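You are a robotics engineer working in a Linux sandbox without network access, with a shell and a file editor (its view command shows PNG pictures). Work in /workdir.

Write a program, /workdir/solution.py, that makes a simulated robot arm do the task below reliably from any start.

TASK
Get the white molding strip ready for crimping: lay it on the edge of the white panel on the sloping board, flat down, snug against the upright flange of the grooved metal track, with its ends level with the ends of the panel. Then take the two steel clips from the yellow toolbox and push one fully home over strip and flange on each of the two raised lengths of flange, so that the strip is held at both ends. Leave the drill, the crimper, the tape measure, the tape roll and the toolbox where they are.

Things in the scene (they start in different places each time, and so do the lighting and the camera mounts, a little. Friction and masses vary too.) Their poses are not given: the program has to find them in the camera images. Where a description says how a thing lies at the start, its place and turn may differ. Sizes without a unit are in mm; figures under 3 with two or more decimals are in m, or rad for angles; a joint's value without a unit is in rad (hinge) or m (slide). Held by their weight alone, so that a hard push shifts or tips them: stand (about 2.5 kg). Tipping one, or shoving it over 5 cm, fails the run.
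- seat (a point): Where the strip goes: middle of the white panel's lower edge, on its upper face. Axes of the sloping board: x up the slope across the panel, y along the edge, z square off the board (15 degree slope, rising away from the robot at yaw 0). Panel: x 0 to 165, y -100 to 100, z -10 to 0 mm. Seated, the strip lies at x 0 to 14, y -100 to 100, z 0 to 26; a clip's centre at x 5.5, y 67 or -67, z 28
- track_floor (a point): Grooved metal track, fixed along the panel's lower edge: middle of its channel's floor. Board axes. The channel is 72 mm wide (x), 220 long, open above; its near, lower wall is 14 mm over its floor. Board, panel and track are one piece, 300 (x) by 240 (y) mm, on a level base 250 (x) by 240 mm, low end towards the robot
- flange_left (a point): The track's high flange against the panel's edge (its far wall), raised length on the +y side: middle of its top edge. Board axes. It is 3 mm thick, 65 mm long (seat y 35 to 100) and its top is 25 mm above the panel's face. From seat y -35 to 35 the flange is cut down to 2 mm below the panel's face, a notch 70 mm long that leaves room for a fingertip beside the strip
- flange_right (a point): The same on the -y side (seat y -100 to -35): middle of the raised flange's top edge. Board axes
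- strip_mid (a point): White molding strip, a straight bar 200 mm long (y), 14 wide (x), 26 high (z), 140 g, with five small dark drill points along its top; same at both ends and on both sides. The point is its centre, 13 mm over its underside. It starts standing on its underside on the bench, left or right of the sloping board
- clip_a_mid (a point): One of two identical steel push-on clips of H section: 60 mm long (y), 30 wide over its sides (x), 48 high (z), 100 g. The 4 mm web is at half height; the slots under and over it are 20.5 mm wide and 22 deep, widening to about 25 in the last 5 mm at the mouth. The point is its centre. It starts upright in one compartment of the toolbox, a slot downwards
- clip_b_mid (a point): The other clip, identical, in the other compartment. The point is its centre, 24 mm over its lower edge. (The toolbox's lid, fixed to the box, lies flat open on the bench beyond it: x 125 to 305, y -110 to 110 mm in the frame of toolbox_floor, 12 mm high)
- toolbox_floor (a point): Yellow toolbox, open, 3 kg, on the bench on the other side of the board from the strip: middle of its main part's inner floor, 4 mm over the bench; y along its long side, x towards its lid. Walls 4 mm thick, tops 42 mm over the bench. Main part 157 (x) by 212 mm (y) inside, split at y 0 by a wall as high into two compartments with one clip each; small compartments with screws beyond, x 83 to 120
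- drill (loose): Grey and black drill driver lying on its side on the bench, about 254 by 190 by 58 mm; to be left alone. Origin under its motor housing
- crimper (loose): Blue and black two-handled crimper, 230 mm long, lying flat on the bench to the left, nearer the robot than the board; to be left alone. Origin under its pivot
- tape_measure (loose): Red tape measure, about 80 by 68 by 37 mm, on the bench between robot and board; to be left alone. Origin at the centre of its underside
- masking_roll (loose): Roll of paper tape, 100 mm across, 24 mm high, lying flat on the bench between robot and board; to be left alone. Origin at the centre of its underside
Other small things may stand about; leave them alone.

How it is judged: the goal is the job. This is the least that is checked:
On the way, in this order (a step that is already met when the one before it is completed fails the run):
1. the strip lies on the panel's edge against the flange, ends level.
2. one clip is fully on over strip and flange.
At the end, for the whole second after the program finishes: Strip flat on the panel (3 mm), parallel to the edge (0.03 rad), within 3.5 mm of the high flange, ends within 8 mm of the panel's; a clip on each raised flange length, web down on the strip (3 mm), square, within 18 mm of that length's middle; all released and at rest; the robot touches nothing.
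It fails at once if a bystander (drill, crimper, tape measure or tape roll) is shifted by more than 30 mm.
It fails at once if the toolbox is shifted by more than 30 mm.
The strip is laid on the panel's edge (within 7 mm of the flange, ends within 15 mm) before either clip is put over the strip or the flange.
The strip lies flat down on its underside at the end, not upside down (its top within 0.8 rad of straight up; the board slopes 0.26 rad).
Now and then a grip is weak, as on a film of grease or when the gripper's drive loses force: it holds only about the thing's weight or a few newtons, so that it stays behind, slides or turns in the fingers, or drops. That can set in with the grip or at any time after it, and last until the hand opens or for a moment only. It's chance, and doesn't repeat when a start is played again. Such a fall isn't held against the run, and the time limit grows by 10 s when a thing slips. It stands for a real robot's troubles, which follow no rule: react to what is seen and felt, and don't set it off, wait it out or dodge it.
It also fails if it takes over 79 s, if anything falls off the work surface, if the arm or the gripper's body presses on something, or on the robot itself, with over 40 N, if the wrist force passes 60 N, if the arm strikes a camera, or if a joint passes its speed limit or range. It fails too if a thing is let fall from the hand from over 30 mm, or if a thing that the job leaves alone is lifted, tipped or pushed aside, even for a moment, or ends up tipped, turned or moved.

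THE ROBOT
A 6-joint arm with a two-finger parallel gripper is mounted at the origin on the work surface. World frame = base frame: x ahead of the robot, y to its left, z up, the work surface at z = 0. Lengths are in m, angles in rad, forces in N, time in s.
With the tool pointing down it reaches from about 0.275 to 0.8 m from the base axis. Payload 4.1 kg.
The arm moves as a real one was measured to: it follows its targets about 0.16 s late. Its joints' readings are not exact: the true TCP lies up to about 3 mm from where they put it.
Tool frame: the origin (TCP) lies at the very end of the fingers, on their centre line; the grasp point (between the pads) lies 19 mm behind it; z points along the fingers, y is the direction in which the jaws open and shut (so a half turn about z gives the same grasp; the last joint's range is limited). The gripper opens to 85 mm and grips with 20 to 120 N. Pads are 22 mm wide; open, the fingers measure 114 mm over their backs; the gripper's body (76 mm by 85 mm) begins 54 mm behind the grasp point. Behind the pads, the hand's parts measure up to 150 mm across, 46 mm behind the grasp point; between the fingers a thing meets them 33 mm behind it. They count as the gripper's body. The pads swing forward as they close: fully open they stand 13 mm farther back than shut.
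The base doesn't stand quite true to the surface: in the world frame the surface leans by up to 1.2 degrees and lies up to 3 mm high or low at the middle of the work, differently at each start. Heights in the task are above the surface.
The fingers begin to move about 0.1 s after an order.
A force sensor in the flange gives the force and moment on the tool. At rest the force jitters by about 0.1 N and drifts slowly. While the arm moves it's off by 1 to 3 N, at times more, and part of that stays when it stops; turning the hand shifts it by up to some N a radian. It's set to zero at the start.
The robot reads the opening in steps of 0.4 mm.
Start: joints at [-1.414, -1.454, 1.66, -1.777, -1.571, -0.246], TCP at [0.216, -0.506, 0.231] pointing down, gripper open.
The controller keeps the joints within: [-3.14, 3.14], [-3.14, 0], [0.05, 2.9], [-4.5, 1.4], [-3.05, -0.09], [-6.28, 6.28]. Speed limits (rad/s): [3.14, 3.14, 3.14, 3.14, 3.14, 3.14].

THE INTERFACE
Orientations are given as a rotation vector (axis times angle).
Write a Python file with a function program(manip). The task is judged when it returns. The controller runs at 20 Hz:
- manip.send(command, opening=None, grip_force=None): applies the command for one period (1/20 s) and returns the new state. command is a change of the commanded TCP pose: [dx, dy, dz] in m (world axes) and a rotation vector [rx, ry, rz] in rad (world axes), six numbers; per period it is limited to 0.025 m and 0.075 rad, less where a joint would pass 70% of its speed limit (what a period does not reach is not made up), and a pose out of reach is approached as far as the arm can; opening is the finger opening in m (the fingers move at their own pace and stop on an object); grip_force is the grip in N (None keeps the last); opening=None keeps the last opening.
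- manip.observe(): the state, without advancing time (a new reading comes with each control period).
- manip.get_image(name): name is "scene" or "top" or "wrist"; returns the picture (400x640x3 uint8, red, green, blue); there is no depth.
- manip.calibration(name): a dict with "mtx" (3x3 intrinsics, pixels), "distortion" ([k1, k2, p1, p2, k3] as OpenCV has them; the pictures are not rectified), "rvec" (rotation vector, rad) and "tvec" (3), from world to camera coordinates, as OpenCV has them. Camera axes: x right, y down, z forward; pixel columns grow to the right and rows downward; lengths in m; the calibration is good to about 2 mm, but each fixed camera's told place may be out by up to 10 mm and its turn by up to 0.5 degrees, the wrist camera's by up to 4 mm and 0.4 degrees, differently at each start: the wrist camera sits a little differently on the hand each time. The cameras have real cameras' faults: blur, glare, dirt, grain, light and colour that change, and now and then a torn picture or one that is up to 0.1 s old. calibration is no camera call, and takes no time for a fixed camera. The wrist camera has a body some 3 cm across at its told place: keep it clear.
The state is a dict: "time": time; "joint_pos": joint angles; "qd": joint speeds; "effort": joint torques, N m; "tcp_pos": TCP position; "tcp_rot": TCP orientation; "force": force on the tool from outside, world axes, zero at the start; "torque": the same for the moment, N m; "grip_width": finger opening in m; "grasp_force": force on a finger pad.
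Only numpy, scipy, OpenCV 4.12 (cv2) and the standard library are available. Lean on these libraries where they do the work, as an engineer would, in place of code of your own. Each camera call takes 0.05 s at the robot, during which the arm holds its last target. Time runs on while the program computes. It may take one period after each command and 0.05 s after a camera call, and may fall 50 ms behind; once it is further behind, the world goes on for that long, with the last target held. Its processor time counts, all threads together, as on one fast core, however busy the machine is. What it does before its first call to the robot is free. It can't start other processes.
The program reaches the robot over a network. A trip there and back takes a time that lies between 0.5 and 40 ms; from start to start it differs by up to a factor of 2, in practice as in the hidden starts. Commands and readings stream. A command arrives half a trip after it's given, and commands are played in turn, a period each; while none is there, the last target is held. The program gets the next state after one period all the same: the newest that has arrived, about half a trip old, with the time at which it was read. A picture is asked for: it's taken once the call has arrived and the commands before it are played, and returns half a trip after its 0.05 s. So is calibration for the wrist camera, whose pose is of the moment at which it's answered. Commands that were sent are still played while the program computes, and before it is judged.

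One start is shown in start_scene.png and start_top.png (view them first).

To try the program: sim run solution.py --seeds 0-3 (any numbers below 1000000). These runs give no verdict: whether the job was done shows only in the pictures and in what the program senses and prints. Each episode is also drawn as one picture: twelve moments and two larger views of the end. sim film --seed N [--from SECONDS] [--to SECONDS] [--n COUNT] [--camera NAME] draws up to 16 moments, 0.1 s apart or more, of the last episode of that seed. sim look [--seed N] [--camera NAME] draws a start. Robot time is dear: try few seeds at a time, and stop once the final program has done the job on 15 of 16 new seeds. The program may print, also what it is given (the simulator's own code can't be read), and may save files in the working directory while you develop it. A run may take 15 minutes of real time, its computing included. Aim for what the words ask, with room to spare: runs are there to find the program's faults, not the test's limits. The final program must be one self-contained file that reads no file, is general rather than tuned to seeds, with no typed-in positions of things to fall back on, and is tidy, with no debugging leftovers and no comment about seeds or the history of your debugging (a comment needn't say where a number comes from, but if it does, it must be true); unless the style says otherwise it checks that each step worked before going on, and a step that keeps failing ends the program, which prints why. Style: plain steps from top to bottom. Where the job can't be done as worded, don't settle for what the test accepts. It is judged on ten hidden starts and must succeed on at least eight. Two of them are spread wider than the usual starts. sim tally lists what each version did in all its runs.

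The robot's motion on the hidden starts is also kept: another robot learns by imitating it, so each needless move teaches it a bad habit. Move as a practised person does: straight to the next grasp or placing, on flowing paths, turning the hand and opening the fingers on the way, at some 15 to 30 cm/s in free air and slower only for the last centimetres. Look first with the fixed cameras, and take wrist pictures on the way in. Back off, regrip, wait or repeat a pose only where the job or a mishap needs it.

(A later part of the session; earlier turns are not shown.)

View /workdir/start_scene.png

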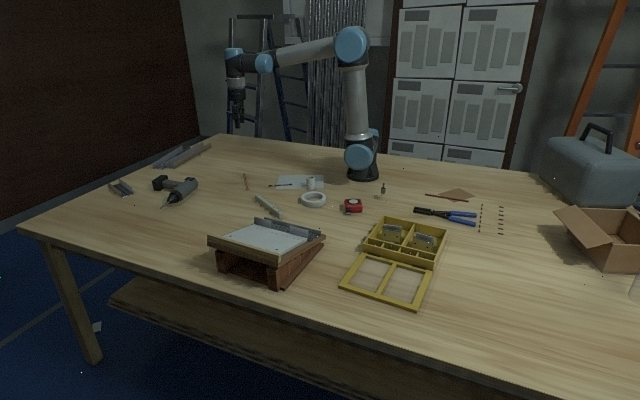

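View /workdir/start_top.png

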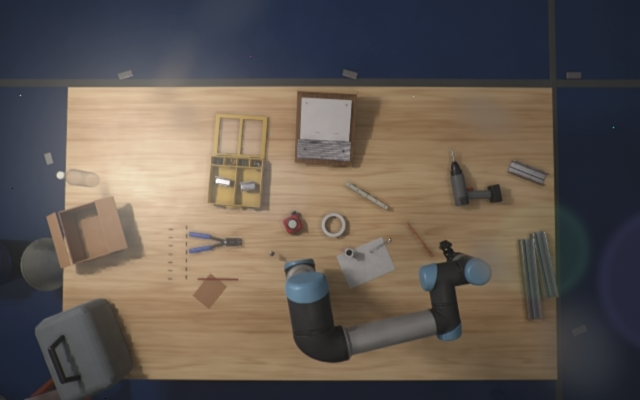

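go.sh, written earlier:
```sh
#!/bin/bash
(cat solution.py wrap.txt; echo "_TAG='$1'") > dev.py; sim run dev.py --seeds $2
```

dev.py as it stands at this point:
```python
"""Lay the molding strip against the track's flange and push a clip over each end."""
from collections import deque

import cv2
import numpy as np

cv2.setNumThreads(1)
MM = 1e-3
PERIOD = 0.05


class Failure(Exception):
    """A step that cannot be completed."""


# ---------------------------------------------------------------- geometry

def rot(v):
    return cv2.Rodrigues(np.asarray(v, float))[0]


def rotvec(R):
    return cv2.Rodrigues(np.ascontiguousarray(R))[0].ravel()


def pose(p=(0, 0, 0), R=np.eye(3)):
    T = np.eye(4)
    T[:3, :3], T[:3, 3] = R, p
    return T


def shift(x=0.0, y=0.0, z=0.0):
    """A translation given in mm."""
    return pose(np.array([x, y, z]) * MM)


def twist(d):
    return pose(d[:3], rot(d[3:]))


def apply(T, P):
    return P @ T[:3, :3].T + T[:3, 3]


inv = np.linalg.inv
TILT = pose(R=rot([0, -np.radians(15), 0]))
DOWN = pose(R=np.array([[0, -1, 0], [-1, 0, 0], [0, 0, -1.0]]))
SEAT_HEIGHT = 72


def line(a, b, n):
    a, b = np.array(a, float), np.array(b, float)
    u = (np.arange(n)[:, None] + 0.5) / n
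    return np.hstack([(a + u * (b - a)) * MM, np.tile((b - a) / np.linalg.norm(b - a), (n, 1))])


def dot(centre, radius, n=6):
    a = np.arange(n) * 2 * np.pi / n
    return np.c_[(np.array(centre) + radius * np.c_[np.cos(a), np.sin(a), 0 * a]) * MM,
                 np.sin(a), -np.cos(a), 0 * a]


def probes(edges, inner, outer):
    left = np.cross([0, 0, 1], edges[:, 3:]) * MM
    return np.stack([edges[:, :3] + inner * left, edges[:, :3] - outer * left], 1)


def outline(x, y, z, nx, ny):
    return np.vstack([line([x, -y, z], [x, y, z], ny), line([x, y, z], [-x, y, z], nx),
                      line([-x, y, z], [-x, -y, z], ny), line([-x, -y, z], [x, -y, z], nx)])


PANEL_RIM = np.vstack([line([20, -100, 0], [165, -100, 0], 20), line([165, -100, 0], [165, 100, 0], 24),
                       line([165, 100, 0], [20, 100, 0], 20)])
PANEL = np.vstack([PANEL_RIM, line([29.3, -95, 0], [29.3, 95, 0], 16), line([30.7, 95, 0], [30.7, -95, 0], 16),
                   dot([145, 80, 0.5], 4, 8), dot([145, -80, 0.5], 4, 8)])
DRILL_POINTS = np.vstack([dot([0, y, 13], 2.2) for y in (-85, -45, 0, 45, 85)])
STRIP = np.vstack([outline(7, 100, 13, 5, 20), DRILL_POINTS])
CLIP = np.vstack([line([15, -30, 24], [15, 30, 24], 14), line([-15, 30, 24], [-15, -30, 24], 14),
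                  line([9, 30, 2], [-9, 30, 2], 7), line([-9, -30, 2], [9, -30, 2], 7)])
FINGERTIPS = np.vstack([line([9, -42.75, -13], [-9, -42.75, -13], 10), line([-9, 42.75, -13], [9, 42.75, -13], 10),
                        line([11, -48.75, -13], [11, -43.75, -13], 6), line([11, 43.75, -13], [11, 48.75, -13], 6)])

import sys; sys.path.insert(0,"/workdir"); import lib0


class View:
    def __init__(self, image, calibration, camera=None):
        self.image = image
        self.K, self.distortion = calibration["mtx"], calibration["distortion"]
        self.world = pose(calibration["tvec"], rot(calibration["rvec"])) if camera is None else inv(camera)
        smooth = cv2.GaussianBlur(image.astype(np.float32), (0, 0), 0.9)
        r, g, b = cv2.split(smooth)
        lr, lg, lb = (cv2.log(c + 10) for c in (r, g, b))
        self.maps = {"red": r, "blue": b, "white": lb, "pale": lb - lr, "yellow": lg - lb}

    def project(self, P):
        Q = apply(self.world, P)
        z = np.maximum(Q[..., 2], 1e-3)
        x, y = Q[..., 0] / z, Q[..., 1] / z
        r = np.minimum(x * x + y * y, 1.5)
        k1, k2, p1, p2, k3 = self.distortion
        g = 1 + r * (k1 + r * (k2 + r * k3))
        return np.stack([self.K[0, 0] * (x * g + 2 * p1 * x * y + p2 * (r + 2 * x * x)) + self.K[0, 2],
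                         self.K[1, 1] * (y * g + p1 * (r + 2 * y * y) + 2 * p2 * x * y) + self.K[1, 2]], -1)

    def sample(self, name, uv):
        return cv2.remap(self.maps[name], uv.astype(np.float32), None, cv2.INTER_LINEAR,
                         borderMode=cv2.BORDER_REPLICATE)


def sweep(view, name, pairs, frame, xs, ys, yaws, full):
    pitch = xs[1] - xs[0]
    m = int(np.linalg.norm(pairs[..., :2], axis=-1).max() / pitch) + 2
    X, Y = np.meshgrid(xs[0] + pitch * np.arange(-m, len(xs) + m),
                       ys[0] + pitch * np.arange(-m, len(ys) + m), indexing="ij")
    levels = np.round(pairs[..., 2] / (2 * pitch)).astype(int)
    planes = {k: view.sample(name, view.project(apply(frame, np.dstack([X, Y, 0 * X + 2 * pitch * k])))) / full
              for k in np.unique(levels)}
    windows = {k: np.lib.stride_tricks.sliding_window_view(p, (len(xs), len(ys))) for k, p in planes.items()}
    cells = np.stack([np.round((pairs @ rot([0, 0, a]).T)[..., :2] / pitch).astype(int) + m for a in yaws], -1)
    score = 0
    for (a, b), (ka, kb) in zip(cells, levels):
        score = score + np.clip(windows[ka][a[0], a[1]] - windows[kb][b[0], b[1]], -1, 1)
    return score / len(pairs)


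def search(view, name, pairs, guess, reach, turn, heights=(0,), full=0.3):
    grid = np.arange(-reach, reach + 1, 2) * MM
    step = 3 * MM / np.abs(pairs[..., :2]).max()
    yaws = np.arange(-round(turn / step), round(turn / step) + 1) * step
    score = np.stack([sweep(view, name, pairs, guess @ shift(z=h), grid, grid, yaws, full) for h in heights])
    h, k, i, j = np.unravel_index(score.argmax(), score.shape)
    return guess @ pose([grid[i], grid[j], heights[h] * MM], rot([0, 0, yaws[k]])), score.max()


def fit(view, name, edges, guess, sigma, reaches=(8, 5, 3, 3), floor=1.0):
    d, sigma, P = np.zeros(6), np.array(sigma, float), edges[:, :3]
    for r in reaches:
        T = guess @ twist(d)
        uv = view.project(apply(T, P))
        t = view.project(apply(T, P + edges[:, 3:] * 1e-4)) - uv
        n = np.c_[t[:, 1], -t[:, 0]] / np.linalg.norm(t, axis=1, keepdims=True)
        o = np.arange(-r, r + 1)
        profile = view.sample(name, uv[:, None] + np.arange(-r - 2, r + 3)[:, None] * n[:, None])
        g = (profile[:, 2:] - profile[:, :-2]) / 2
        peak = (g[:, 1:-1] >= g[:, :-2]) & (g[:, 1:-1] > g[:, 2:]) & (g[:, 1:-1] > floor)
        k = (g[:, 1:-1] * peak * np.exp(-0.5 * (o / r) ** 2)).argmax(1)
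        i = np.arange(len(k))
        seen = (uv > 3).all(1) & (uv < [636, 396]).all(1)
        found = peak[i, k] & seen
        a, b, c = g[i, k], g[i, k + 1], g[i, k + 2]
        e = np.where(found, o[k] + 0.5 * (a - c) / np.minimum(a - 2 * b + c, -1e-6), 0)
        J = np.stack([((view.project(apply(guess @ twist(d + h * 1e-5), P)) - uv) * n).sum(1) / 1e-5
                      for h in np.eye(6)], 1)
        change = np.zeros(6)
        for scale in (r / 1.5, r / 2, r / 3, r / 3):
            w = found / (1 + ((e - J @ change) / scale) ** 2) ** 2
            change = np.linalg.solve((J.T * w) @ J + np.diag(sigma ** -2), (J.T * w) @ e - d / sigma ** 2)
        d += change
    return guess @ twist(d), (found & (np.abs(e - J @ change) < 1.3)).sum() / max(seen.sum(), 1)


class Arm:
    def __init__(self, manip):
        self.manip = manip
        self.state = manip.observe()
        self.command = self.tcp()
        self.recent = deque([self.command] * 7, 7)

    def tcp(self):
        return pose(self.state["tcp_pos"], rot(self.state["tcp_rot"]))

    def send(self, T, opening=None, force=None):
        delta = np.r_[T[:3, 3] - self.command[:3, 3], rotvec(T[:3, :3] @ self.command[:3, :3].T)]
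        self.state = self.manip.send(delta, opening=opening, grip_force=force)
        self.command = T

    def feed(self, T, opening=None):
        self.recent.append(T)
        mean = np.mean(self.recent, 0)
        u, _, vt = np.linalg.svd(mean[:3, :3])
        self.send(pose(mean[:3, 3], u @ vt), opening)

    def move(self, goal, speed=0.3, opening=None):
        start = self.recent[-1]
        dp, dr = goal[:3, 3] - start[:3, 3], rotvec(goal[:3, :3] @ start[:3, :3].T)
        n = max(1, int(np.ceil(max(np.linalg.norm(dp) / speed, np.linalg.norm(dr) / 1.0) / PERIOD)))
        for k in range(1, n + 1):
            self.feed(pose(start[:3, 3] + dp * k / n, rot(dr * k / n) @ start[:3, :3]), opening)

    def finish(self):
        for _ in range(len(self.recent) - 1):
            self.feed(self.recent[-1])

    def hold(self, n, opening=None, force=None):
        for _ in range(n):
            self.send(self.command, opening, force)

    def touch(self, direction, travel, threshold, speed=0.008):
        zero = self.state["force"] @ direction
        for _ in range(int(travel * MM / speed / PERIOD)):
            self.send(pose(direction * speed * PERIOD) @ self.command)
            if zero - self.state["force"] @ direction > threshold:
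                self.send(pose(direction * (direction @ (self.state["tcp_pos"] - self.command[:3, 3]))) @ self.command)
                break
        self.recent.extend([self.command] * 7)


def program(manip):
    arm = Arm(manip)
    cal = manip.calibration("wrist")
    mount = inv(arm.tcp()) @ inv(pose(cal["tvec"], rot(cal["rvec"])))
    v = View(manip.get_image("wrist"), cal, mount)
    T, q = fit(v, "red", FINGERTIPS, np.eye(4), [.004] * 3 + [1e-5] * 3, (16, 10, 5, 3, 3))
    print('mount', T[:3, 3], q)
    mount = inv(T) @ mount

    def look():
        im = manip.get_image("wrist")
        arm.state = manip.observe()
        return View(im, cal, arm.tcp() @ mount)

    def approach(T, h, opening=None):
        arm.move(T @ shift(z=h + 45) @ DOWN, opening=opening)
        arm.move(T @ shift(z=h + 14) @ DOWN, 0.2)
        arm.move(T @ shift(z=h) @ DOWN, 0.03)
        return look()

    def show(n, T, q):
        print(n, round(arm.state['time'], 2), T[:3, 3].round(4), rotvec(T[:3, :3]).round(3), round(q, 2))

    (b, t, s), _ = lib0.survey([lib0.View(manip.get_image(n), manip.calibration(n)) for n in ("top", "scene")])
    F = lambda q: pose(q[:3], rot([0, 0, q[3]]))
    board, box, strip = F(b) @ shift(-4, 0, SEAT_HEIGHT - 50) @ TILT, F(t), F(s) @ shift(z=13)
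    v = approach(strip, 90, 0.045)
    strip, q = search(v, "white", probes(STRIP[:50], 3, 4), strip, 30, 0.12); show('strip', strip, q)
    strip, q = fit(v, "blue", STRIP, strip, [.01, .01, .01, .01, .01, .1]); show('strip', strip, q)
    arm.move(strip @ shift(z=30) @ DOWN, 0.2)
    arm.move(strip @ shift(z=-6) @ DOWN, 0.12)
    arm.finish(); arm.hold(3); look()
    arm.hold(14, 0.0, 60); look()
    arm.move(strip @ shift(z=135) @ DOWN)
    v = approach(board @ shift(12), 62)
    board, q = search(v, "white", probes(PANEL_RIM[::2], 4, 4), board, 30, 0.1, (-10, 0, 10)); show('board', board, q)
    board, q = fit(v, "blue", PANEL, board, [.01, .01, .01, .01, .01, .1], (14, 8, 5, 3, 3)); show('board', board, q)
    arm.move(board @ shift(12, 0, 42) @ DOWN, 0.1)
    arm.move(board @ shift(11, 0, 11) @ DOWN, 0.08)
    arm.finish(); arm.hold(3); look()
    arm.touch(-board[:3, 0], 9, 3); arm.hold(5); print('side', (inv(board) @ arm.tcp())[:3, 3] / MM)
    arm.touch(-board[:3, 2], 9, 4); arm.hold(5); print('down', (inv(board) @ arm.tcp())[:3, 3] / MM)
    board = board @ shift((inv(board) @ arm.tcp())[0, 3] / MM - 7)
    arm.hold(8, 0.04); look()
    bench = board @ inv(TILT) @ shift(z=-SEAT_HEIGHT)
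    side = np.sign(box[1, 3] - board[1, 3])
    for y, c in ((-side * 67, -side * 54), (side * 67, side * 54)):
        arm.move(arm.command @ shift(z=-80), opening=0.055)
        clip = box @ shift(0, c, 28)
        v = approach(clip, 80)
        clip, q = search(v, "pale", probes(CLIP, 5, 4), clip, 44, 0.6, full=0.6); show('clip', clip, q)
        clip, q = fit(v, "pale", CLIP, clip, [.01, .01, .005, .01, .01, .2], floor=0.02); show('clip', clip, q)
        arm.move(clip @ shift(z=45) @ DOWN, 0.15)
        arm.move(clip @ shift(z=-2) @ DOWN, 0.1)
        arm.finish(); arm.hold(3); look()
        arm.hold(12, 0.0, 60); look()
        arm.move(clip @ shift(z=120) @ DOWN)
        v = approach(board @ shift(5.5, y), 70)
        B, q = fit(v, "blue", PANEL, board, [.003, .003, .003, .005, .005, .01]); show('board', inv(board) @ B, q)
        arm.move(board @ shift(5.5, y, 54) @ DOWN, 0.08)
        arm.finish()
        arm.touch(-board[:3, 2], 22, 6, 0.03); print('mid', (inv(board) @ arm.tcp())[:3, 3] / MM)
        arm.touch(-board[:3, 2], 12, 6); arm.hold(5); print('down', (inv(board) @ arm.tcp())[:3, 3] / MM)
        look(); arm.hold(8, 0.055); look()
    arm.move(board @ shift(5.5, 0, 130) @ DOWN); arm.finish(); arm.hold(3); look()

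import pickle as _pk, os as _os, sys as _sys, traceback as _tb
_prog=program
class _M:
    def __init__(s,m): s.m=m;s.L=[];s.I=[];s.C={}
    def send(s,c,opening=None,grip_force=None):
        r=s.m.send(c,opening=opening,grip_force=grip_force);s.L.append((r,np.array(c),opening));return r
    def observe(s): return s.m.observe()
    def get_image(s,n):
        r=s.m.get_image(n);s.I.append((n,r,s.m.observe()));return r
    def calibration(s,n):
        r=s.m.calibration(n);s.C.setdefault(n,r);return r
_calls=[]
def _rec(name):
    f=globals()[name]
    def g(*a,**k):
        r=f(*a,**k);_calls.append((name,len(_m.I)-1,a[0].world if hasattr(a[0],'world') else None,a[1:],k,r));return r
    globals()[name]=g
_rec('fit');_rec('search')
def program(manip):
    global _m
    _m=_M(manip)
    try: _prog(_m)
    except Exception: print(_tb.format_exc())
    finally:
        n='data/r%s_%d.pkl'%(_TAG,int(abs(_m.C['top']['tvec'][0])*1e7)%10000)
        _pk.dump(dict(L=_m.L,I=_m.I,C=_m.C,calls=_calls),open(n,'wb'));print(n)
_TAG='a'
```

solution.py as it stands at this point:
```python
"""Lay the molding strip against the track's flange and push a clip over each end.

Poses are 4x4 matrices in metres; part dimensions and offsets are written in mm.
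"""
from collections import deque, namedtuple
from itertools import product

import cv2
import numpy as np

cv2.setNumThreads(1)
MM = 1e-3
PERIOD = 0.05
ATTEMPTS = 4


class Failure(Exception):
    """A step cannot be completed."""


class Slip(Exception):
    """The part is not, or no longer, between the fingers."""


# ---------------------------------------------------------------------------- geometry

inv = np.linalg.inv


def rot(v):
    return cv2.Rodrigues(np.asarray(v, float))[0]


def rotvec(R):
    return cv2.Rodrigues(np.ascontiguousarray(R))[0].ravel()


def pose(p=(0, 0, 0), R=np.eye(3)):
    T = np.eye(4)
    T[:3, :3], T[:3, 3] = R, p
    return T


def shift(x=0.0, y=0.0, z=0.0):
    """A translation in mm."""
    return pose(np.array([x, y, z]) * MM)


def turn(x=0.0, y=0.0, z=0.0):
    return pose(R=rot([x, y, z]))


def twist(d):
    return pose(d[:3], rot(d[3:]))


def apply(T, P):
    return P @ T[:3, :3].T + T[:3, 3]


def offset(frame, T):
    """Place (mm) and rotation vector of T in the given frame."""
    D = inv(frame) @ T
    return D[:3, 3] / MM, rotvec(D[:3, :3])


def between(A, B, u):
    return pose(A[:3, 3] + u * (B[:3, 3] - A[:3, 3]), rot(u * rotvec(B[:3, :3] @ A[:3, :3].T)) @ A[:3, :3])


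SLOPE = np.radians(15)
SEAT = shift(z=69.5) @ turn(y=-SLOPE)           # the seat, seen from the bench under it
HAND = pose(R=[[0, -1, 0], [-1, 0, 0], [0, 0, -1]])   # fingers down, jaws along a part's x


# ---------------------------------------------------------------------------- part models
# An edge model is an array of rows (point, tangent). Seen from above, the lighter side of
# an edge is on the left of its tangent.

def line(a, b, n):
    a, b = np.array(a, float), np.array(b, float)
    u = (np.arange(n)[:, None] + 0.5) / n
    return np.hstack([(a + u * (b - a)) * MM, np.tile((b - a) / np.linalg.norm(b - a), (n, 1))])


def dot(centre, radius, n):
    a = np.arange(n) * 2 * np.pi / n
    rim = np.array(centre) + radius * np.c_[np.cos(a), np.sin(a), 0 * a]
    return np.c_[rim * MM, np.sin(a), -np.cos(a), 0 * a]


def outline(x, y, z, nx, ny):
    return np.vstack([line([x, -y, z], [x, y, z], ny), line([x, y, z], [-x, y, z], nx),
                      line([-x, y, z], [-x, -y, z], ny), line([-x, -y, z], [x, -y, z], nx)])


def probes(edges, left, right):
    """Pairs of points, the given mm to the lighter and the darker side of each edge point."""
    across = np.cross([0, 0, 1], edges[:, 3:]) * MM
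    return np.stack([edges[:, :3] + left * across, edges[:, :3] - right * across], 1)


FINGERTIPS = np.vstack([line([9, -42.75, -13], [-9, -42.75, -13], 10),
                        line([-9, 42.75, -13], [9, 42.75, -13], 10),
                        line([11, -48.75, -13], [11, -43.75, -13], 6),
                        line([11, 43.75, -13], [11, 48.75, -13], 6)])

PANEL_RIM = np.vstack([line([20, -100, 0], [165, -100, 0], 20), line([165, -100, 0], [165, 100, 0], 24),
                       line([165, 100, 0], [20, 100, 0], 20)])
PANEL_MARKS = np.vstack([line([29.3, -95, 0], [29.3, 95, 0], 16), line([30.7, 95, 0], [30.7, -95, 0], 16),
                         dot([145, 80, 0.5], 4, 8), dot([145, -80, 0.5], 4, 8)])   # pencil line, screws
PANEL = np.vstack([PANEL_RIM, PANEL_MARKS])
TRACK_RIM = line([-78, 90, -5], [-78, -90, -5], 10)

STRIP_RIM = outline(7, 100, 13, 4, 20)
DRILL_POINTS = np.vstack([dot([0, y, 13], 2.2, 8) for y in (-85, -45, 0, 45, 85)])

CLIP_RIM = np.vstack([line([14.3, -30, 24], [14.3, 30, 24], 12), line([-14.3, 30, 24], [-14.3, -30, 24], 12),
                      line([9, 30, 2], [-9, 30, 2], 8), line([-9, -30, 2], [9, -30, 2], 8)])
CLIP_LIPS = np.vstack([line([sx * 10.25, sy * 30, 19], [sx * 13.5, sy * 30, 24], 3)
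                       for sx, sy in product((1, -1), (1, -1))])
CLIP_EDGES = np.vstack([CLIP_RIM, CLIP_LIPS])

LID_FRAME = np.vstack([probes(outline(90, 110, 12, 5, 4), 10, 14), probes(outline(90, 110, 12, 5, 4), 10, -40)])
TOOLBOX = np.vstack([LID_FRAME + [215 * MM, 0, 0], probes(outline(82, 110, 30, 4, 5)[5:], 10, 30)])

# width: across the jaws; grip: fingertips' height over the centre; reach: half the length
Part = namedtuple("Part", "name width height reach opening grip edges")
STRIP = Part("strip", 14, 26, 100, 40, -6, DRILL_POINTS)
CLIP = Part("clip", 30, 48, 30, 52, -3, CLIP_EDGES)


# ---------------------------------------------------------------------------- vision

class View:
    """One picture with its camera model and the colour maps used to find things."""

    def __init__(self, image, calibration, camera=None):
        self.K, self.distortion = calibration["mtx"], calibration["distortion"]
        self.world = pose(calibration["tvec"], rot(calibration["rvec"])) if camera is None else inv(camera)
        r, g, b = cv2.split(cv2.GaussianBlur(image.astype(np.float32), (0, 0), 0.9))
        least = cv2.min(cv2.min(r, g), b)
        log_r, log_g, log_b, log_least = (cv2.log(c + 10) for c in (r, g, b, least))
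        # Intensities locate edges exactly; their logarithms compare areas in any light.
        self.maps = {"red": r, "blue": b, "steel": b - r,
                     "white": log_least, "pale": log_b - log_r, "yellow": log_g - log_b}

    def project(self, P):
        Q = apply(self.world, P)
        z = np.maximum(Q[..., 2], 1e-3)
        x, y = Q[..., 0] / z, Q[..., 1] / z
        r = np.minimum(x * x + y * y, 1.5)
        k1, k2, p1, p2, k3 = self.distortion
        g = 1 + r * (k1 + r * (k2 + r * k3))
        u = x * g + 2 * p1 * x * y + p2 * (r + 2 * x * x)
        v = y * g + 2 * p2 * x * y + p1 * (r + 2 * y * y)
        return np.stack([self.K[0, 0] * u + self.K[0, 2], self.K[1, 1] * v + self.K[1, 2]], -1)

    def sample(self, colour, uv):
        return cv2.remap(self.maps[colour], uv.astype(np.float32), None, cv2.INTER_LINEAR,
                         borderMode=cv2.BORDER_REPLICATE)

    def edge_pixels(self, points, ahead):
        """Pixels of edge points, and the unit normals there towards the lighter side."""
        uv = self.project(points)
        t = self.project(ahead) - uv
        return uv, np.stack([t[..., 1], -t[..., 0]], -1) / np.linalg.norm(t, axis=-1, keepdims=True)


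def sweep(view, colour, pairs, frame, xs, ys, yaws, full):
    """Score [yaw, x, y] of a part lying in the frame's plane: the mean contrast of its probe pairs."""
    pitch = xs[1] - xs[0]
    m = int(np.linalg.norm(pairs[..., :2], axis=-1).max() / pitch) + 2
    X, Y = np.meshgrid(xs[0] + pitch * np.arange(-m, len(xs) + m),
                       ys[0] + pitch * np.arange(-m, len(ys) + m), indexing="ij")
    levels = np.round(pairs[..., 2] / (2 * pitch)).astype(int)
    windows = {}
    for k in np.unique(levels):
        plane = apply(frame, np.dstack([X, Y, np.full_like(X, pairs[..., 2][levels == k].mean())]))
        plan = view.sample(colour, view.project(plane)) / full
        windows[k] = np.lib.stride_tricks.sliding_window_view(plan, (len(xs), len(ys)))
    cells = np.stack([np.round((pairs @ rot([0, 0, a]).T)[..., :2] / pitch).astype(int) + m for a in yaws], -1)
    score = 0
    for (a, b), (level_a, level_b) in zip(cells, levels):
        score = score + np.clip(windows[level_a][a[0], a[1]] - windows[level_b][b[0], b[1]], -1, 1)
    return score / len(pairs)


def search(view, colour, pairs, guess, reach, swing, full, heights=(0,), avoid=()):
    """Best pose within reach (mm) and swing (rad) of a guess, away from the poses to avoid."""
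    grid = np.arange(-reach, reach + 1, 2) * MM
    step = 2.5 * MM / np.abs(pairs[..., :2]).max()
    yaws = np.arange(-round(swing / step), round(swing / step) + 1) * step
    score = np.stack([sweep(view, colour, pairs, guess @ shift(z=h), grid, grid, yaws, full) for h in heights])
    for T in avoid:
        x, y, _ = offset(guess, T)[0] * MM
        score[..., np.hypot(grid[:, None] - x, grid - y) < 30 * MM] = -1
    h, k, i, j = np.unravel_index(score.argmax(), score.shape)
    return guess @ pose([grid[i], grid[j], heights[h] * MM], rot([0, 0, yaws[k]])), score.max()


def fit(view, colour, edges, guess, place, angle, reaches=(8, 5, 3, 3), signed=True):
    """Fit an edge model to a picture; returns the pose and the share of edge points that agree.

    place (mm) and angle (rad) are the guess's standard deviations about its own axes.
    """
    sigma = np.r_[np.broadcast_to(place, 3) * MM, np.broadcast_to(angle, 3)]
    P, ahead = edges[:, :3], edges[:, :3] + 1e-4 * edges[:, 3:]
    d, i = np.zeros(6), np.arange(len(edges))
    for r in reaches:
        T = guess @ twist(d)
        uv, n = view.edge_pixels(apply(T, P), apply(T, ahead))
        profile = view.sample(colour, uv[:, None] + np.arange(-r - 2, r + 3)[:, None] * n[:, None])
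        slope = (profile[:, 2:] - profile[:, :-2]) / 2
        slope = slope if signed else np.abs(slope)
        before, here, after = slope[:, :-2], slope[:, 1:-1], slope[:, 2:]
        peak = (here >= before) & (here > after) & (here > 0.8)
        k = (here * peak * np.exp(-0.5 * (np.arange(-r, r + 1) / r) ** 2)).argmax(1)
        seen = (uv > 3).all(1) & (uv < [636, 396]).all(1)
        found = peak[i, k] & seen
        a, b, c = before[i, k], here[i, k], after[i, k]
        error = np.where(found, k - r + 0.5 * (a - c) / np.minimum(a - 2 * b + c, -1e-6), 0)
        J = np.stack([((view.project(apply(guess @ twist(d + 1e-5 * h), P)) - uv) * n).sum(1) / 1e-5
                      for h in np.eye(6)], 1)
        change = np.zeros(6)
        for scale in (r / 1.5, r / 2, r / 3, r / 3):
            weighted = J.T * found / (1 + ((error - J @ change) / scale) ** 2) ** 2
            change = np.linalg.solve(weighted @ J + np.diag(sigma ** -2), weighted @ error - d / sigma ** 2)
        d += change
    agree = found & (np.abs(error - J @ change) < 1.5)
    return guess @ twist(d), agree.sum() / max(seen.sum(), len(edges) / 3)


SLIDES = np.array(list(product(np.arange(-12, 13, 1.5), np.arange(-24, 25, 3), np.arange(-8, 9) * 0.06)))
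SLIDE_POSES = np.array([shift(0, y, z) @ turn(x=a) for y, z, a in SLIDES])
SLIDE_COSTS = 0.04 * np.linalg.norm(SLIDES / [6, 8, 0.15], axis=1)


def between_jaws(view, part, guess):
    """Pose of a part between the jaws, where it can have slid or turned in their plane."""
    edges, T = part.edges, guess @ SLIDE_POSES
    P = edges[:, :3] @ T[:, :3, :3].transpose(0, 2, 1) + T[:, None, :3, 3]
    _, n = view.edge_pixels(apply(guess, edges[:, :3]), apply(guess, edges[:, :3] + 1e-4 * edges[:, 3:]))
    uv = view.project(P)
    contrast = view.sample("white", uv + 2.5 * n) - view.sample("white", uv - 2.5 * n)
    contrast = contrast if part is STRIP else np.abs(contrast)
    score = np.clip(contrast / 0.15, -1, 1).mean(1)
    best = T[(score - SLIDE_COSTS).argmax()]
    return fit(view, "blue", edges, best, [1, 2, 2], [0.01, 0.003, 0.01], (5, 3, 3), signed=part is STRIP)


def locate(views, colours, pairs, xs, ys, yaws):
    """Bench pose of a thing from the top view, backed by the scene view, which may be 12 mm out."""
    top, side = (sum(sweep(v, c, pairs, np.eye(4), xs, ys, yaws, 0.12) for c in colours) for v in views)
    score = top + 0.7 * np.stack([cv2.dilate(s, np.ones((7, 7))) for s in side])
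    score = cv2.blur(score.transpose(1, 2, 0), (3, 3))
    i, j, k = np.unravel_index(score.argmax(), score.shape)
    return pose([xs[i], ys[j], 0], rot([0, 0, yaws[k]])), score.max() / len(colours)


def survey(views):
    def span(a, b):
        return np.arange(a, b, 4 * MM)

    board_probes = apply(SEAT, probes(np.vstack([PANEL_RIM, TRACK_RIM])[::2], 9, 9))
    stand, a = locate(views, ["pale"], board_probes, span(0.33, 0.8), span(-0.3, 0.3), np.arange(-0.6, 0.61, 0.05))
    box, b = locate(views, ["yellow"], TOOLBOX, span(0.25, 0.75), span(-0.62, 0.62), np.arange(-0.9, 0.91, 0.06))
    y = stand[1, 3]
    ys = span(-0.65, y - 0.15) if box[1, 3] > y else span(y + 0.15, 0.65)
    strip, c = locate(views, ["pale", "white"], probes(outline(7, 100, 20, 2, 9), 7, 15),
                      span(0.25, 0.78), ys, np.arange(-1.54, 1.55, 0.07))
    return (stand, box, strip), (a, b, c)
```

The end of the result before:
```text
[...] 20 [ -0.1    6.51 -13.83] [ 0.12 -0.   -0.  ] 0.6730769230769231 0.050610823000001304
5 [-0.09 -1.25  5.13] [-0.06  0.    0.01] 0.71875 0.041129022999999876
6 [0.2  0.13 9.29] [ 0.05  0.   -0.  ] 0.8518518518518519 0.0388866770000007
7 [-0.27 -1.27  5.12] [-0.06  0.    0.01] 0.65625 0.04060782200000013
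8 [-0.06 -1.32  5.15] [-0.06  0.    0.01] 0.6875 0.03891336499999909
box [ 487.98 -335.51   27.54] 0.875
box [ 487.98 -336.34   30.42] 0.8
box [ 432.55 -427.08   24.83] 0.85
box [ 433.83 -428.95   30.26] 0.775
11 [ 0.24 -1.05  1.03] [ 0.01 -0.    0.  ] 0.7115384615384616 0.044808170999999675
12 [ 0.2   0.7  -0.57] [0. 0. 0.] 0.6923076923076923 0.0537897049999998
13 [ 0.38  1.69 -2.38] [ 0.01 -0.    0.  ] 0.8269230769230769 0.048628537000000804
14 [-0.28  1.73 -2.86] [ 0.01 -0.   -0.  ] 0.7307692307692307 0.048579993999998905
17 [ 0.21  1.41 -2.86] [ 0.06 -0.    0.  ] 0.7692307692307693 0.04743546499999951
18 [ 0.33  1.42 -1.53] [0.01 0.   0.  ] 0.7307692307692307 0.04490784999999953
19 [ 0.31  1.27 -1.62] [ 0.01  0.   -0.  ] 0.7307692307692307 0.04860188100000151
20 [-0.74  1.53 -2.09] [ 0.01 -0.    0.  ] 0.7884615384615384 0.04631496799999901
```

```bash
cd /workdir; python3 - <<'E'
s=open('solution.py').read()
s=s[:s.index('SLIDES = ')]
s=s.replace('''def sweep(view, colour, pairs, frame, xs, ys, yaws, full):
    """Score [yaw, x, y] of a part lying in the frame's plane: the mean contrast of its probe pairs."""''','''def sweep(view, colour, pairs, frame, xs, ys, yaws, full, signed=True):
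    """Score [yaw, x, y] of a part lying in the frame's plane.

    The score is the mean contrast of its probe pairs, each counted up to the contrast `full`.
    """''')
s=s.replace('''        score = score + np.clip(windows[level_a][a[0], a[1]] - windows[level_b][b[0], b[1]], -1, 1)
''','''        contrast = np.clip(windows[level_a][a[0], a[1]] - windows[level_b][b[0], b[1]], -1, 1)
        score = score + (contrast if signed else np.abs(contrast))
''')
s=s.replace("heights=(0,), avoid=()):","heights=(0,), avoid=(), signed=True):")
s=s.replace("np.stack([sweep(view, colour, pairs, guess @ shift(z=h), grid, grid, yaws, full) for h in heights])","np.stack([sweep(view, colour, pairs, guess @ shift(z=h), grid, grid, yaws, full, signed)\n                      for h in heights])")
s=s.replace('''SLOPE = ''','''def resting(surface, T, height):
    """T set down on a surface, its origin `height` mm over it, with its x axis away from the robot."""
    D = inv(surface) @ T
    T = surface @ pose([D[0, 3], D[1, 3], height * MM], rot([0, 0, np.arctan2(-D[0, 1], D[1, 1])]))
    return T if T[:2, 0] @ T[:2, 3] > 0 or T[0, 0] > 0.3 else T @ turn(z=np.pi)


SLOPE = ''')
s+='''SLIDES = np.array(list(product([0], np.arange(-15, 16, 1.5), np.arange(-24, 25, 2))))


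def between_jaws(view, part, guess):
    """Pose of a part in the plane of the jaws, in which it may have slid, and the fit's quality."""
    P, signed = part.edges[:, :3], part is STRIP
    _, n = view.edge_pixels(apply(guess, P), apply(guess, P + 1e-4 * part.edges[:, 3:]))
    uv = view.project(apply(guess, P + SLIDES[:, None] * MM))
    contrast = np.clip((view.sample("white", uv + 2.5 * n) - view.sample("white", uv - 2.5 * n)) / 0.15, -1, 1)
    score = (contrast if signed else np.abs(contrast)).mean(1) - 0.012 * np.linalg.norm(SLIDES, axis=1)
    return fit(view, "blue", part.edges, guess @ shift(*SLIDES[score.argmax()]),
               [1, 2, 2], [0.005, 0.003, 0.01], (5, 3, 3), signed)


def locate(views, name, colours, pairs, xs, ys, yaws):
    """Bench pose of a thing in the top view, backed by the scene view, which may disagree by some mm."""
    xs, ys = np.arange(*xs, 4 * MM), np.arange(*ys, 4 * MM)
    top, side = (sum(sweep(v, c, pairs, np.eye(4), xs, ys, yaws, 0.12) for c in colours) for v in views)
    score = top + 0.7 * np.stack([cv2.dilate(s, np.ones((7, 7))) for s in side])
    score = cv2.blur(score.transpose(1, 2, 0), (3, 3)) / len(colours)
    if score.max() < 0.55:
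        raise Failure(f"the fixed cameras do not show the {name}")
    i, j, k = np.unravel_index(score.argmax(), score.shape)
    return pose([xs[i], ys[j], 0], rot([0, 0, yaws[k]]))


def see_board(view, guess, known):
    """Pose of the seat from a wrist picture, or None. `known`: the guess is from an earlier one."""
    if known:
        board, quality = fit(view, "blue", PANEL, guess, 2, [0.002, 0.002, 0.005])
        if quality > 0.5:
            return board
    guess, _ = search(view, "white", probes(PANEL_RIM[::2], 4, 4), guess, 34, 0.12, 0.3, (-10, 0, 10))
    fits = [fit(view, "blue", PANEL, guess @ shift(z=h), 8, [0.01, 0.01, 0.05], (14, 8, 5, 3, 3)) for h in (0, -6, 6)]
    board, quality = max(fits, key=lambda f: f[1])
    return board if quality > 0.55 else None


def see_strip(view, guess, reach, swing, avoid):
    """Pose of the upright strip near a guess, or None. Its drill points show which side is up."""
    pairs = np.vstack([probes(STRIP_RIM[::2], 3, 4), probes(DRILL_POINTS[::2], 2.5, 2.2)])
    guess, _ = search(view, "white", pairs, guess, reach, swing, 0.25, avoid=avoid)
    fits = [fit(view, "blue", np.vstack([STRIP_RIM, DRILL_POINTS]), guess @ shift(z=h), 8, [0.01, 0.005, 0.05],
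                (12, 8, 5, 3, 3)) for h in (-7, 0, 7)]
    strip, _ = max(fits, key=lambda f: f[1])
    _, quality = fit(view, "blue", DRILL_POINTS, strip, 0.5, 0.002, (3, 3))
    return strip if quality > 0.6 else None


def see_clip(view, guess, reach, swing, avoid):
    """Pose of an upright clip near a guess, or None."""
    if guess[2, 2] < np.cos(SLOPE / 2):      # on the board, steel has no colour of its own
        guess, score = search(view, "white", probes(CLIP_EDGES, 1.5, 1.5), guess, reach, swing, 0.25,
                              (-6, 0, 4), avoid, signed=False)
        clip, quality = fit(view, "blue", CLIP_EDGES, guess, 2, [0.005, 0.005, 0.05], (5, 3, 3), signed=False)
        return clip if score > 0.6 and quality > 0.65 else None
    guess, score = search(view, "pale", probes(CLIP_RIM, 5, 4), guess, reach, swing, 0.4, avoid=avoid)
    clip, quality = fit(view, "steel", CLIP_RIM, guess, [5, 5, 0.7], [0.003, 0.003, 0.2])
    return clip if score > 0.5 and quality > 0.5 else None


# ---------------------------------------------------------------------------- robot

FREE, NEAR, CAREFUL, FEEL = 0.28, 0.12, 0.03, 0.008     # speeds, m/s
TURN_RATE = 1.0
GRIP_FORCE = 30        # light, so that a part which meets something gives way in the fingers
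SMOOTHING = 7          # periods over which targets are averaged; this rounds the paths' corners
PICTURE_LEAD = 0.4     # a picture shows the hand this far from its last reading towards its target


class Robot:
    """Smooth guarded moves, the gripper and the wrist camera."""

    def __init__(self, manip):
        self.manip, self.state = manip, manip.observe()
        self.command = self.tcp()
        self.targets = deque([self.command] * SMOOTHING, SMOOTHING)
        self.forces = deque([self.state["force"]] * 12, 12)
        self.opening, self.held = None, None
        self.lens = manip.calibration("wrist")
        self.mount = inv(pose(self.lens["tvec"], rot(self.lens["rvec"])) @ self.command)

    def tcp(self):
        return pose(self.state["tcp_pos"], rot(self.state["tcp_rot"]))

    def look(self):
        image = self.manip.get_image("wrist")
        self.state = self.manip.observe()
        self.pictured = between(self.tcp(), self.command, PICTURE_LEAD)
        return View(image, self.lens, self.pictured @ self.mount)

    def calibrate_camera(self):
        """Correct the wrist camera's told place from where it sees the wide-open fingertips."""
        for _ in range(ATTEMPTS):
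            view = self.look()
            seen, quality = fit(view, "red", FINGERTIPS, self.pictured, 4, 1e-5, (16, 10, 5, 3, 3))
            if quality > 0.7:
                self.mount = inv(seen) @ self.pictured @ self.mount
                return
        print("Fingertips not seen: using the wrist camera's told place.")

    def step(self, target):
        self.targets.append(target)
        mean = np.mean(self.targets, 0)
        u, _, vt = np.linalg.svd(mean[:3, :3])
        T = pose(mean[:3, 3], u @ vt)
        change = np.r_[T[:3, 3] - self.command[:3, 3], rotvec(T[:3, :3] @ self.command[:3, :3].T)]
        self.state = self.manip.send(change, opening=self.opening, grip_force=GRIP_FORCE)
        self.command = T
        self.forces.append(self.state["force"])
        if self.held and self.state["grip_width"] < (self.held.width - 6) * MM:
            raise Slip(f"the {self.held.name} slipped out of the fingers")

    def move(self, goal, speed=FREE, guard=None, stop=False):
        """Head for a goal, flowing on into the next move unless `stop` is set.

        guard = (direction, N): halt and return True when a force that size rises against the direction.
        """
        start = self.targets[-1]
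        seconds = max(np.linalg.norm(goal[:3, 3] - start[:3, 3]) / speed,
                      np.linalg.norm(offset(start, goal)[1]) / TURN_RATE)
        n = max(1, int(np.ceil(seconds / PERIOD)))
        for k in range(1, n + 1 + stop * SMOOTHING):
            self.step(between(start, goal, min(k / n, 1)))
            if guard:
                direction, limit = guard
                if (np.mean(list(self.forces)[:4], 0) - self.forces[-1]) @ direction > limit:
                    overrun = (self.command[:3, 3] - self.state["tcp_pos"]) @ direction
                    self.targets.extend([pose(-overrun * direction) @ self.command] * SMOOTHING)
                    self.forces.extend([self.forces[-1]] * len(self.forces))
                    self.step(self.targets[-1])
                    return True
        return False

    def wait(self, periods):
        for _ in range(periods):
            self.step(self.targets[-1])

    def grip(self, part):
        self.opening = 0.0
        for _ in range(20):
            width = self.state["grip_width"]
            self.wait(1)
            if self.state["grasp_force"] > GRIP_FORCE / 2 and abs(self.state["grip_width"] - width) < 0.5 * MM:
                break
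        if abs(self.state["grip_width"] / MM - part.width) > 4:
            raise Slip(f"the fingers did not close on the {part.name}")
        self.held = part

    def release(self, part):
        self.held, self.opening = None, part.opening * MM
        for _ in range(12):
            self.wait(1)
            if self.state["grip_width"] > (part.width + 10) * MM:
                break


# ---------------------------------------------------------------------------- the scene

class Scene:
    """What is known of the bench and the things on it, starting from the fixed cameras."""

    def __init__(self, manip):
        views = [View(manip.get_image(name), manip.calibration(name)) for name in ("top", "scene")]
        board_probes = apply(SEAT, probes(np.vstack([PANEL_RIM, TRACK_RIM])[::2], 9, 9))
        stand = locate(views, "board", ["pale"], board_probes, (0.33, 0.8), (-0.3, 0.3), np.arange(-12, 13) * 0.05)
        self.box = locate(views, "toolbox", ["yellow"], TOOLBOX, (0.25, 0.75), (-0.62, 0.62), np.arange(-15, 16) * 0.06)
        y = stand[1, 3]
        self.box_side = np.sign(self.box[1, 3] - y)
        ys = (-0.65, y - 0.15) if self.box_side > 0 else (y + 0.15, 0.65)
        strip = locate(views, "strip", ["pale", "white"], probes(outline(7, 100, 20, 2, 9), 7, 15),
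                       (0.25, 0.78), ys, np.arange(-22, 23) * 0.07)
        self.strip = strip @ shift(z=STRIP.height / 2)
        self.board, self.bench = stand @ SEAT, np.eye(4)
        self.board_known = False
        self.clips_on = []

    def measure_board(self, robot, view):
        """Update the board from a wrist picture; the first one also fixes the bench's height and lean."""
        for _ in range(ATTEMPTS):
            board = see_board(view, self.board, self.board_known)
            if board is not None:
                break
            robot.wait(SMOOTHING)
            view = robot.look()
        else:
            raise Failure("the wrist camera does not show the panel")
        if not self.board_known:
            self.box = pose(board[:3, 3] - self.board[:3, 3]) @ self.box
            stand = board @ inv(SEAT)
            _, y, z = offset(stand, self.strip)[0]
            self.bench = stand @ turn(x=0.6 * (z - STRIP.height / 2) / y)
        self.board, self.board_known = board, True

    def surfaces_near(self, T):
        """The surfaces that a part may lie on around T, the one right under T first."""
        x, y, _ = offset(self.board @ inv(SEAT), T)[0]
        outside = max(abs(y) - 120, abs(x - 50) - 150)
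        return [self.board, self.bench] if outside < 0 else [self.bench, self.board] if outside < 100 else [self.bench]

    def headroom(self, a, b, part):
        """Lowest height (m) for the fingertips, with or without a part, on the way from a to b."""
        reach, hang = (part.reach, part.height / 2 + part.grip) if part else (20, 0)
        x, y, _ = apply(SEAT @ inv(self.board), np.linspace(a[:3, 3], b[:3, 3], 30)).T / MM
        near = (np.abs(y) < 130 + reach) & (np.abs(x - 50) < 180)
        rise = np.tan(SLOPE) * np.clip(x[near] + 0.7 * reach, 0, 200).max(initial=0)
        return self.board[2, 3] + (rise + hang + 45) * MM


# ---------------------------------------------------------------------------- steps

def approach(robot, scene, frame, height):
    """Travel to `height` mm over a frame, and take a wrist picture while sinking slowly along its z."""
    start, entry = robot.targets[-1], frame @ shift(z=height + 30) @ HAND
    if np.linalg.norm(entry[:2, 3] - start[:2, 3]) > 40 * MM:
        level = scene.headroom(start, entry, robot.held)
        rise = max(level - start[2, 3], 0)
        if rise:
            robot.move(pose(-start[:3, 2] * rise) @ start)
        entry = entry @ shift(z=-max(level - entry[2, 3], 0) / MM)
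    robot.move(entry)
    robot.move(frame @ shift(z=height + 12) @ HAND, 0.18)
    robot.move(frame @ shift(z=height) @ HAND, CAREFUL)
    return robot.look()


def find(robot, scene, part, guess):
    """Come in over the guess and return the part's pose, looking around if it is not there."""
    see = see_strip if part is STRIP else see_clip
    robot.opening = part.opening * MM
    height, swing = (90, 0.15) if part is STRIP else (75, 0.6)
    for _ in range(ATTEMPTS):
        view = approach(robot, scene, guess, height)
        found = see(view, guess, 44, swing, scene.clips_on)
        if found is not None:
            return found
        for surface in scene.surfaces_near(guess):
            found = see(view, resting(surface, guess, part.height / 2), 110, np.pi / 2, scene.clips_on)
            if found is not None:
                guess, height = resting(surface, found, part.height / 2), 90
                break
        else:
            height += 50
    raise Failure(f"the {part.name} is not seen standing upright")


def pick(robot, part, found, speed):
    down = (-found[:3, 2], 10)
    robot.move(found @ shift(z=part.height / 2 + 18) @ HAND, 0.15)
    if robot.move(found @ shift(z=part.grip) @ HAND, speed, down, stop=True):
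        robot.move(robot.targets[-1] @ shift(z=-3), CAREFUL, stop=True)
    robot.grip(part)


def hold_in_hand(robot, part, view):
    """The part's offset (mm) from the fingertips, and whether it still sits as it was gripped."""
    hand = robot.pictured @ HAND
    seen, quality = between_jaws(view, part, hand @ shift(z=-part.grip))
    _, y, z = offset(hand, seen)[0]
    if quality < 0.5:
        return (0, -part.grip), False
    return (y, z), abs(y) < 5 and abs(z + part.grip) < 4


def press_down(robot, frame, lowest):
    """Feel down along the frame's z until the part bears firmly. Returns whether it does."""
    x, y, _ = offset(frame, robot.targets[-1])[0]
    return robot.move(frame @ shift(x, y, lowest) @ HAND, FEEL, (-frame[:3, 2], 6), stop=True)


def lay_strip(robot, scene):
    """Put the held strip on the seat. Returns None if it is seated, else where it should be looked for."""
    gap = 3.5
    scene.measure_board(robot, view := approach(robot, scene, scene.board @ shift(7 + gap), 60))
    (y, z), sure = hold_in_hand(robot, STRIP, view)
    seat = scene.board @ shift(7, 0, STRIP.height / 2)
    hand = seat @ shift(0, -y, -z)
    down, to_flange = -seat[:3, 2], -seat[:3, 0]

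    # Lower it a little uphill of the flange, slide it over until it touches, then set it down.
    if sure:
        robot.move(hand @ shift(gap, 0, 32) @ HAND, NEAR)
    if robot.move(hand @ shift(gap, 0, 3) @ HAND, 0.07 if sure else CAREFUL, (down, 8)):
        press_down(robot, hand, -3)
        robot.move(robot.targets[-1] @ shift(z=-2), FEEL)
    else:
        robot.move(hand @ shift(gap - 1, 0, 3) @ HAND, FEEL / 2, (down, 8))
    x, _, z = offset(hand, robot.targets[-1])[0]
    robot.move(hand @ shift(-3, 0, z) @ HAND, FEEL, (to_flange, 3), stop=True)
    press_down(robot, hand, min(z - 4, -4))
    robot.release(STRIP)

    for _ in range(2):
        strip, quality = between_jaws(robot.look(), STRIP, seat)
        (x, y, z), (_, _, skew) = offset(seat, strip)
        print("DBG strip", x, y, z, skew, quality, sure, offset(seat, robot.tcp())[0])
        if quality > 0.5 and abs(x) < 1.8 and abs(y) < 4 and abs(z) < 4 and abs(skew) < 0.015:
            return None
    return seat


def push_clip(robot, scene, station):
    """Push the held clip home at y = station. Returns None if it is on, else where it should be looked for."""
    scene.measure_board(robot, view := approach(robot, scene, scene.board @ shift(5.5, station), 68))
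    (y, z), sure = hold_in_hand(robot, CLIP, view)
    home = scene.board @ shift(5.5, station, 28)
    hand = home @ shift(0, 0 if sure else -np.clip(y, -10, 10), CLIP.grip)
    down = (-home[:3, 2], 8)

    if sure:
        robot.move(hand @ shift(z=28) @ HAND, 0.06, down)
    robot.move(hand @ shift(z=4) @ HAND, 0.04 if sure else 0.02, down)
    firm = press_down(robot, hand, -8)
    depth = offset(hand, robot.tcp())[0][2]
    robot.release(CLIP)

    for _ in range(2):
        clip, quality = between_jaws(robot.look(), CLIP, home @ shift(-1))
        x, y2, z2 = offset(home, clip)[0]
        print("DBG clip", y, z, sure, firm, depth, '|', x, y2, z2, quality)
        felt = sure and firm and abs(depth) < 4
        if felt or quality > 0.6 and abs(x) < 3 and abs(y2) < 12 and abs(z2) < 6:
            scene.clips_on.append(home)
            return None
    return home


def install(robot, scene, part, guess, put):
    """Fetch a part and put it in place, starting over from wherever it ends up if that goes wrong."""
    for attempt in range(ATTEMPTS):
        found = find(robot, scene, part, guess)
        if part is STRIP and attempt == 0:
            scene.strip = found
        try:
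            pick(robot, part, found, NEAR if attempt == 0 else 0.05)
            guess = put()
            if guess is None:
                return
            print(f"The {part.name} is not in place: taking it again.")
        except Slip as slip:
            print(f"Trying again: {slip}.")
            here = robot.tcp() @ HAND
            robot.move(robot.command)
            robot.release(part)
            stayed = np.linalg.norm(here[:2, 3] - found[:2, 3]) < 15 * MM
            guess = found if stayed else resting(scene.surfaces_near(here)[0], here, part.height / 2)
    raise Failure(f"the {part.name} is still not in place after {ATTEMPTS} tries")


def program(manip):
    robot = Robot(manip)
    try:
        robot.calibrate_camera()
        scene = Scene(manip)

        install(robot, scene, STRIP, scene.strip, lambda: lay_strip(robot, scene))

        # The far flange comes first, so that no clip is carried over the other.
        for side in (-scene.box_side, scene.box_side):
            compartment = resting(scene.bench, scene.box @ shift(y=54 * side), 4 + CLIP.height / 2)
            install(robot, scene, CLIP, compartment, lambda: push_clip(robot, scene, 67 * side))

        robot.move(robot.targets[-1] @ shift(z=-70), 0.2, stop=True)
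        print("Done: the strip is seated and both clips are on.")
    except Failure as failure:
        print(f"Stopped: {failure}.")
    robot.held = None
    robot.wait(3)
'''
open('solution.py','w').write(s)
E
sed -i "s/^_rec('fit');_rec('search')/for _n in ['fit','search','between_jaws','see_board','see_strip','see_clip']: _rec(_n)/; s/a\[1:\],k,r/tuple(x.name if isinstance(x,Part) else x for x in a[1:]),k,r/" wrap.txt
echo "
_pr=print
def print(*a): _pr('%.1f'%_m.m.observe()['time'],*[round(float(x),3) if isinstance(x,(float,np.floating)) else x.round(2) if isinstance(x,np.ndarray) else x for x in a])" >> wrap.txt
./go.sh b 4-7
```

```text
seed 4: ran (35.38 s, 0.53 s of it while the program computed)
  peaks (forces smoothed over 0.04 s; joint_speed as a share of its limit): {'wrist_N': 16.37, 'joint_speed': 0.36}
  printed:
    14.5 DBG strip -0.242 0.133 1.794 -0.001 0.75 False [-0.25  0.96 -7.93]
    23.7 DBG clip -0.358 8.774 False True -0.306 | -0.731 -0.189 5.357 0.827
    33.2 DBG clip -0.328 9.071 False True -1.181 | -0.68 0.36 4.266 0.731
    33.9 Done: the strip is seated and both clips are on.
    34.1 data/rb_8813.pkl
seed 5: ran (29.66 s, 0.63 s of it while the program computed)
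  peaks (forces smoothed over 0.04 s; joint_speed as a share of its limit): {'wrist_N': 12.84, 'joint_speed': 0.39}
  printed:
    8.8 DBG strip -1.07 -0.0 3.888 -0.001 0.75 True [-1.23  0.05 -5.78]
    18.5 DBG clip 0 3 False True -1.423 | -0.793 -1.797 4.912 0.673
    27.4 DBG clip -0.067 4.606 True True -2.208 | -0.372 -1.036 3.422 0.654
    28.2 Done: the strip is seated and both clips are on.
    28.3 data/rb_9964.pkl
seed 6: ran (27.79 s, 0.72 s of it while the program computed)
  peaks (forces smoothed over 0.04 s; joint_speed as a share of its limit): {'wrist_N': 41.65, 'joint_speed': 0.28}
  printed:
    8.9 DBG strip 0.327 1.175 2.506 -0.002 0.31 True [ 4.29  0.35 -4.18]
    8.9 DBG strip 0.726 -0.025 5.827 0.001 0.963 True [ 4.31  0.36 -4.09]
    8.9 The strip is not in place: taking it again.
    14.7 DBG strip 1.604 0.087 4.402 0.004 0.793 True [ 3.51  0.02 -4.66]
    14.8 DBG strip 0.183 -0.208 5.677 -0.002 1.0 True [ 3.49  0.02 -4.61]
    14.8 The strip is not in place: taking it again.
    20.5 DBG strip 1.74 0.033 5.163 0.003 0.889 True [ 3.5   0.05 -4.58]
    20.6 DBG strip 0.248 -0.138 5.763 -0.003 0.926 True [ 3.5   0.05 -4.53]
    20.6 The strip is not in place: taking it again.
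    26.3 DBG strip 1.805 0.045 5.14 0.005 0.926 True [ 3.58 -0.04 -4.65]
    26.3 DBG strip 0.005 -0.014 5.098 -0.0 0.963 True [ 3.58 -0.04 -4.6 ]
    26.3 The strip is not in place: taking it again.
    26.3 Stopped: the strip is still not in place after 4 tries.
    26.5 data/rb_5187.pkl
seed 7: ran (36.46 s, 0.57 s of it while the program computed)
  peaks (forces smoothed over 0.04 s; joint_speed as a share of its limit): {'wrist_N': 28.94, 'joint_speed': 0.26}
  printed:
    11.6 DBG strip 0.279 -0.019 5.065 0.005 0.897 False [ 3.73  0.66 -5.66]
    11.7 DBG strip -0.239 -0.042 4.804 -0.001 0.862 False [ 3.74  0.66 -5.62]
    11.7 The strip is not in place: taking it again.
    17.8 DBG strip -0.048 0.015 2.94 0.001 0.806 True [-0.22  0.24 -6.17]
    26.3 DBG clip 0.164 7.372 False True -0.524 | -1.281 -0.105 4.15 0.808
    34.3 DBG clip 0.37 6.713 True True -1.399 | -1.016 0.231 2.644 0.731
    35.0 Done: the strip is seated and both clips are on.
    35.1 data/rb_1093.pkl
seed 4 drawn, picture: /workdir/pics/film_24_4.png
seed 5 drawn, picture: /workdir/pics/film_24_5.png
seed 6 drawn, picture: /workdir/pics/film_24_6.png
seed 7 drawn, picture: /workdir/pics/film_24_7.png
4 run
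```

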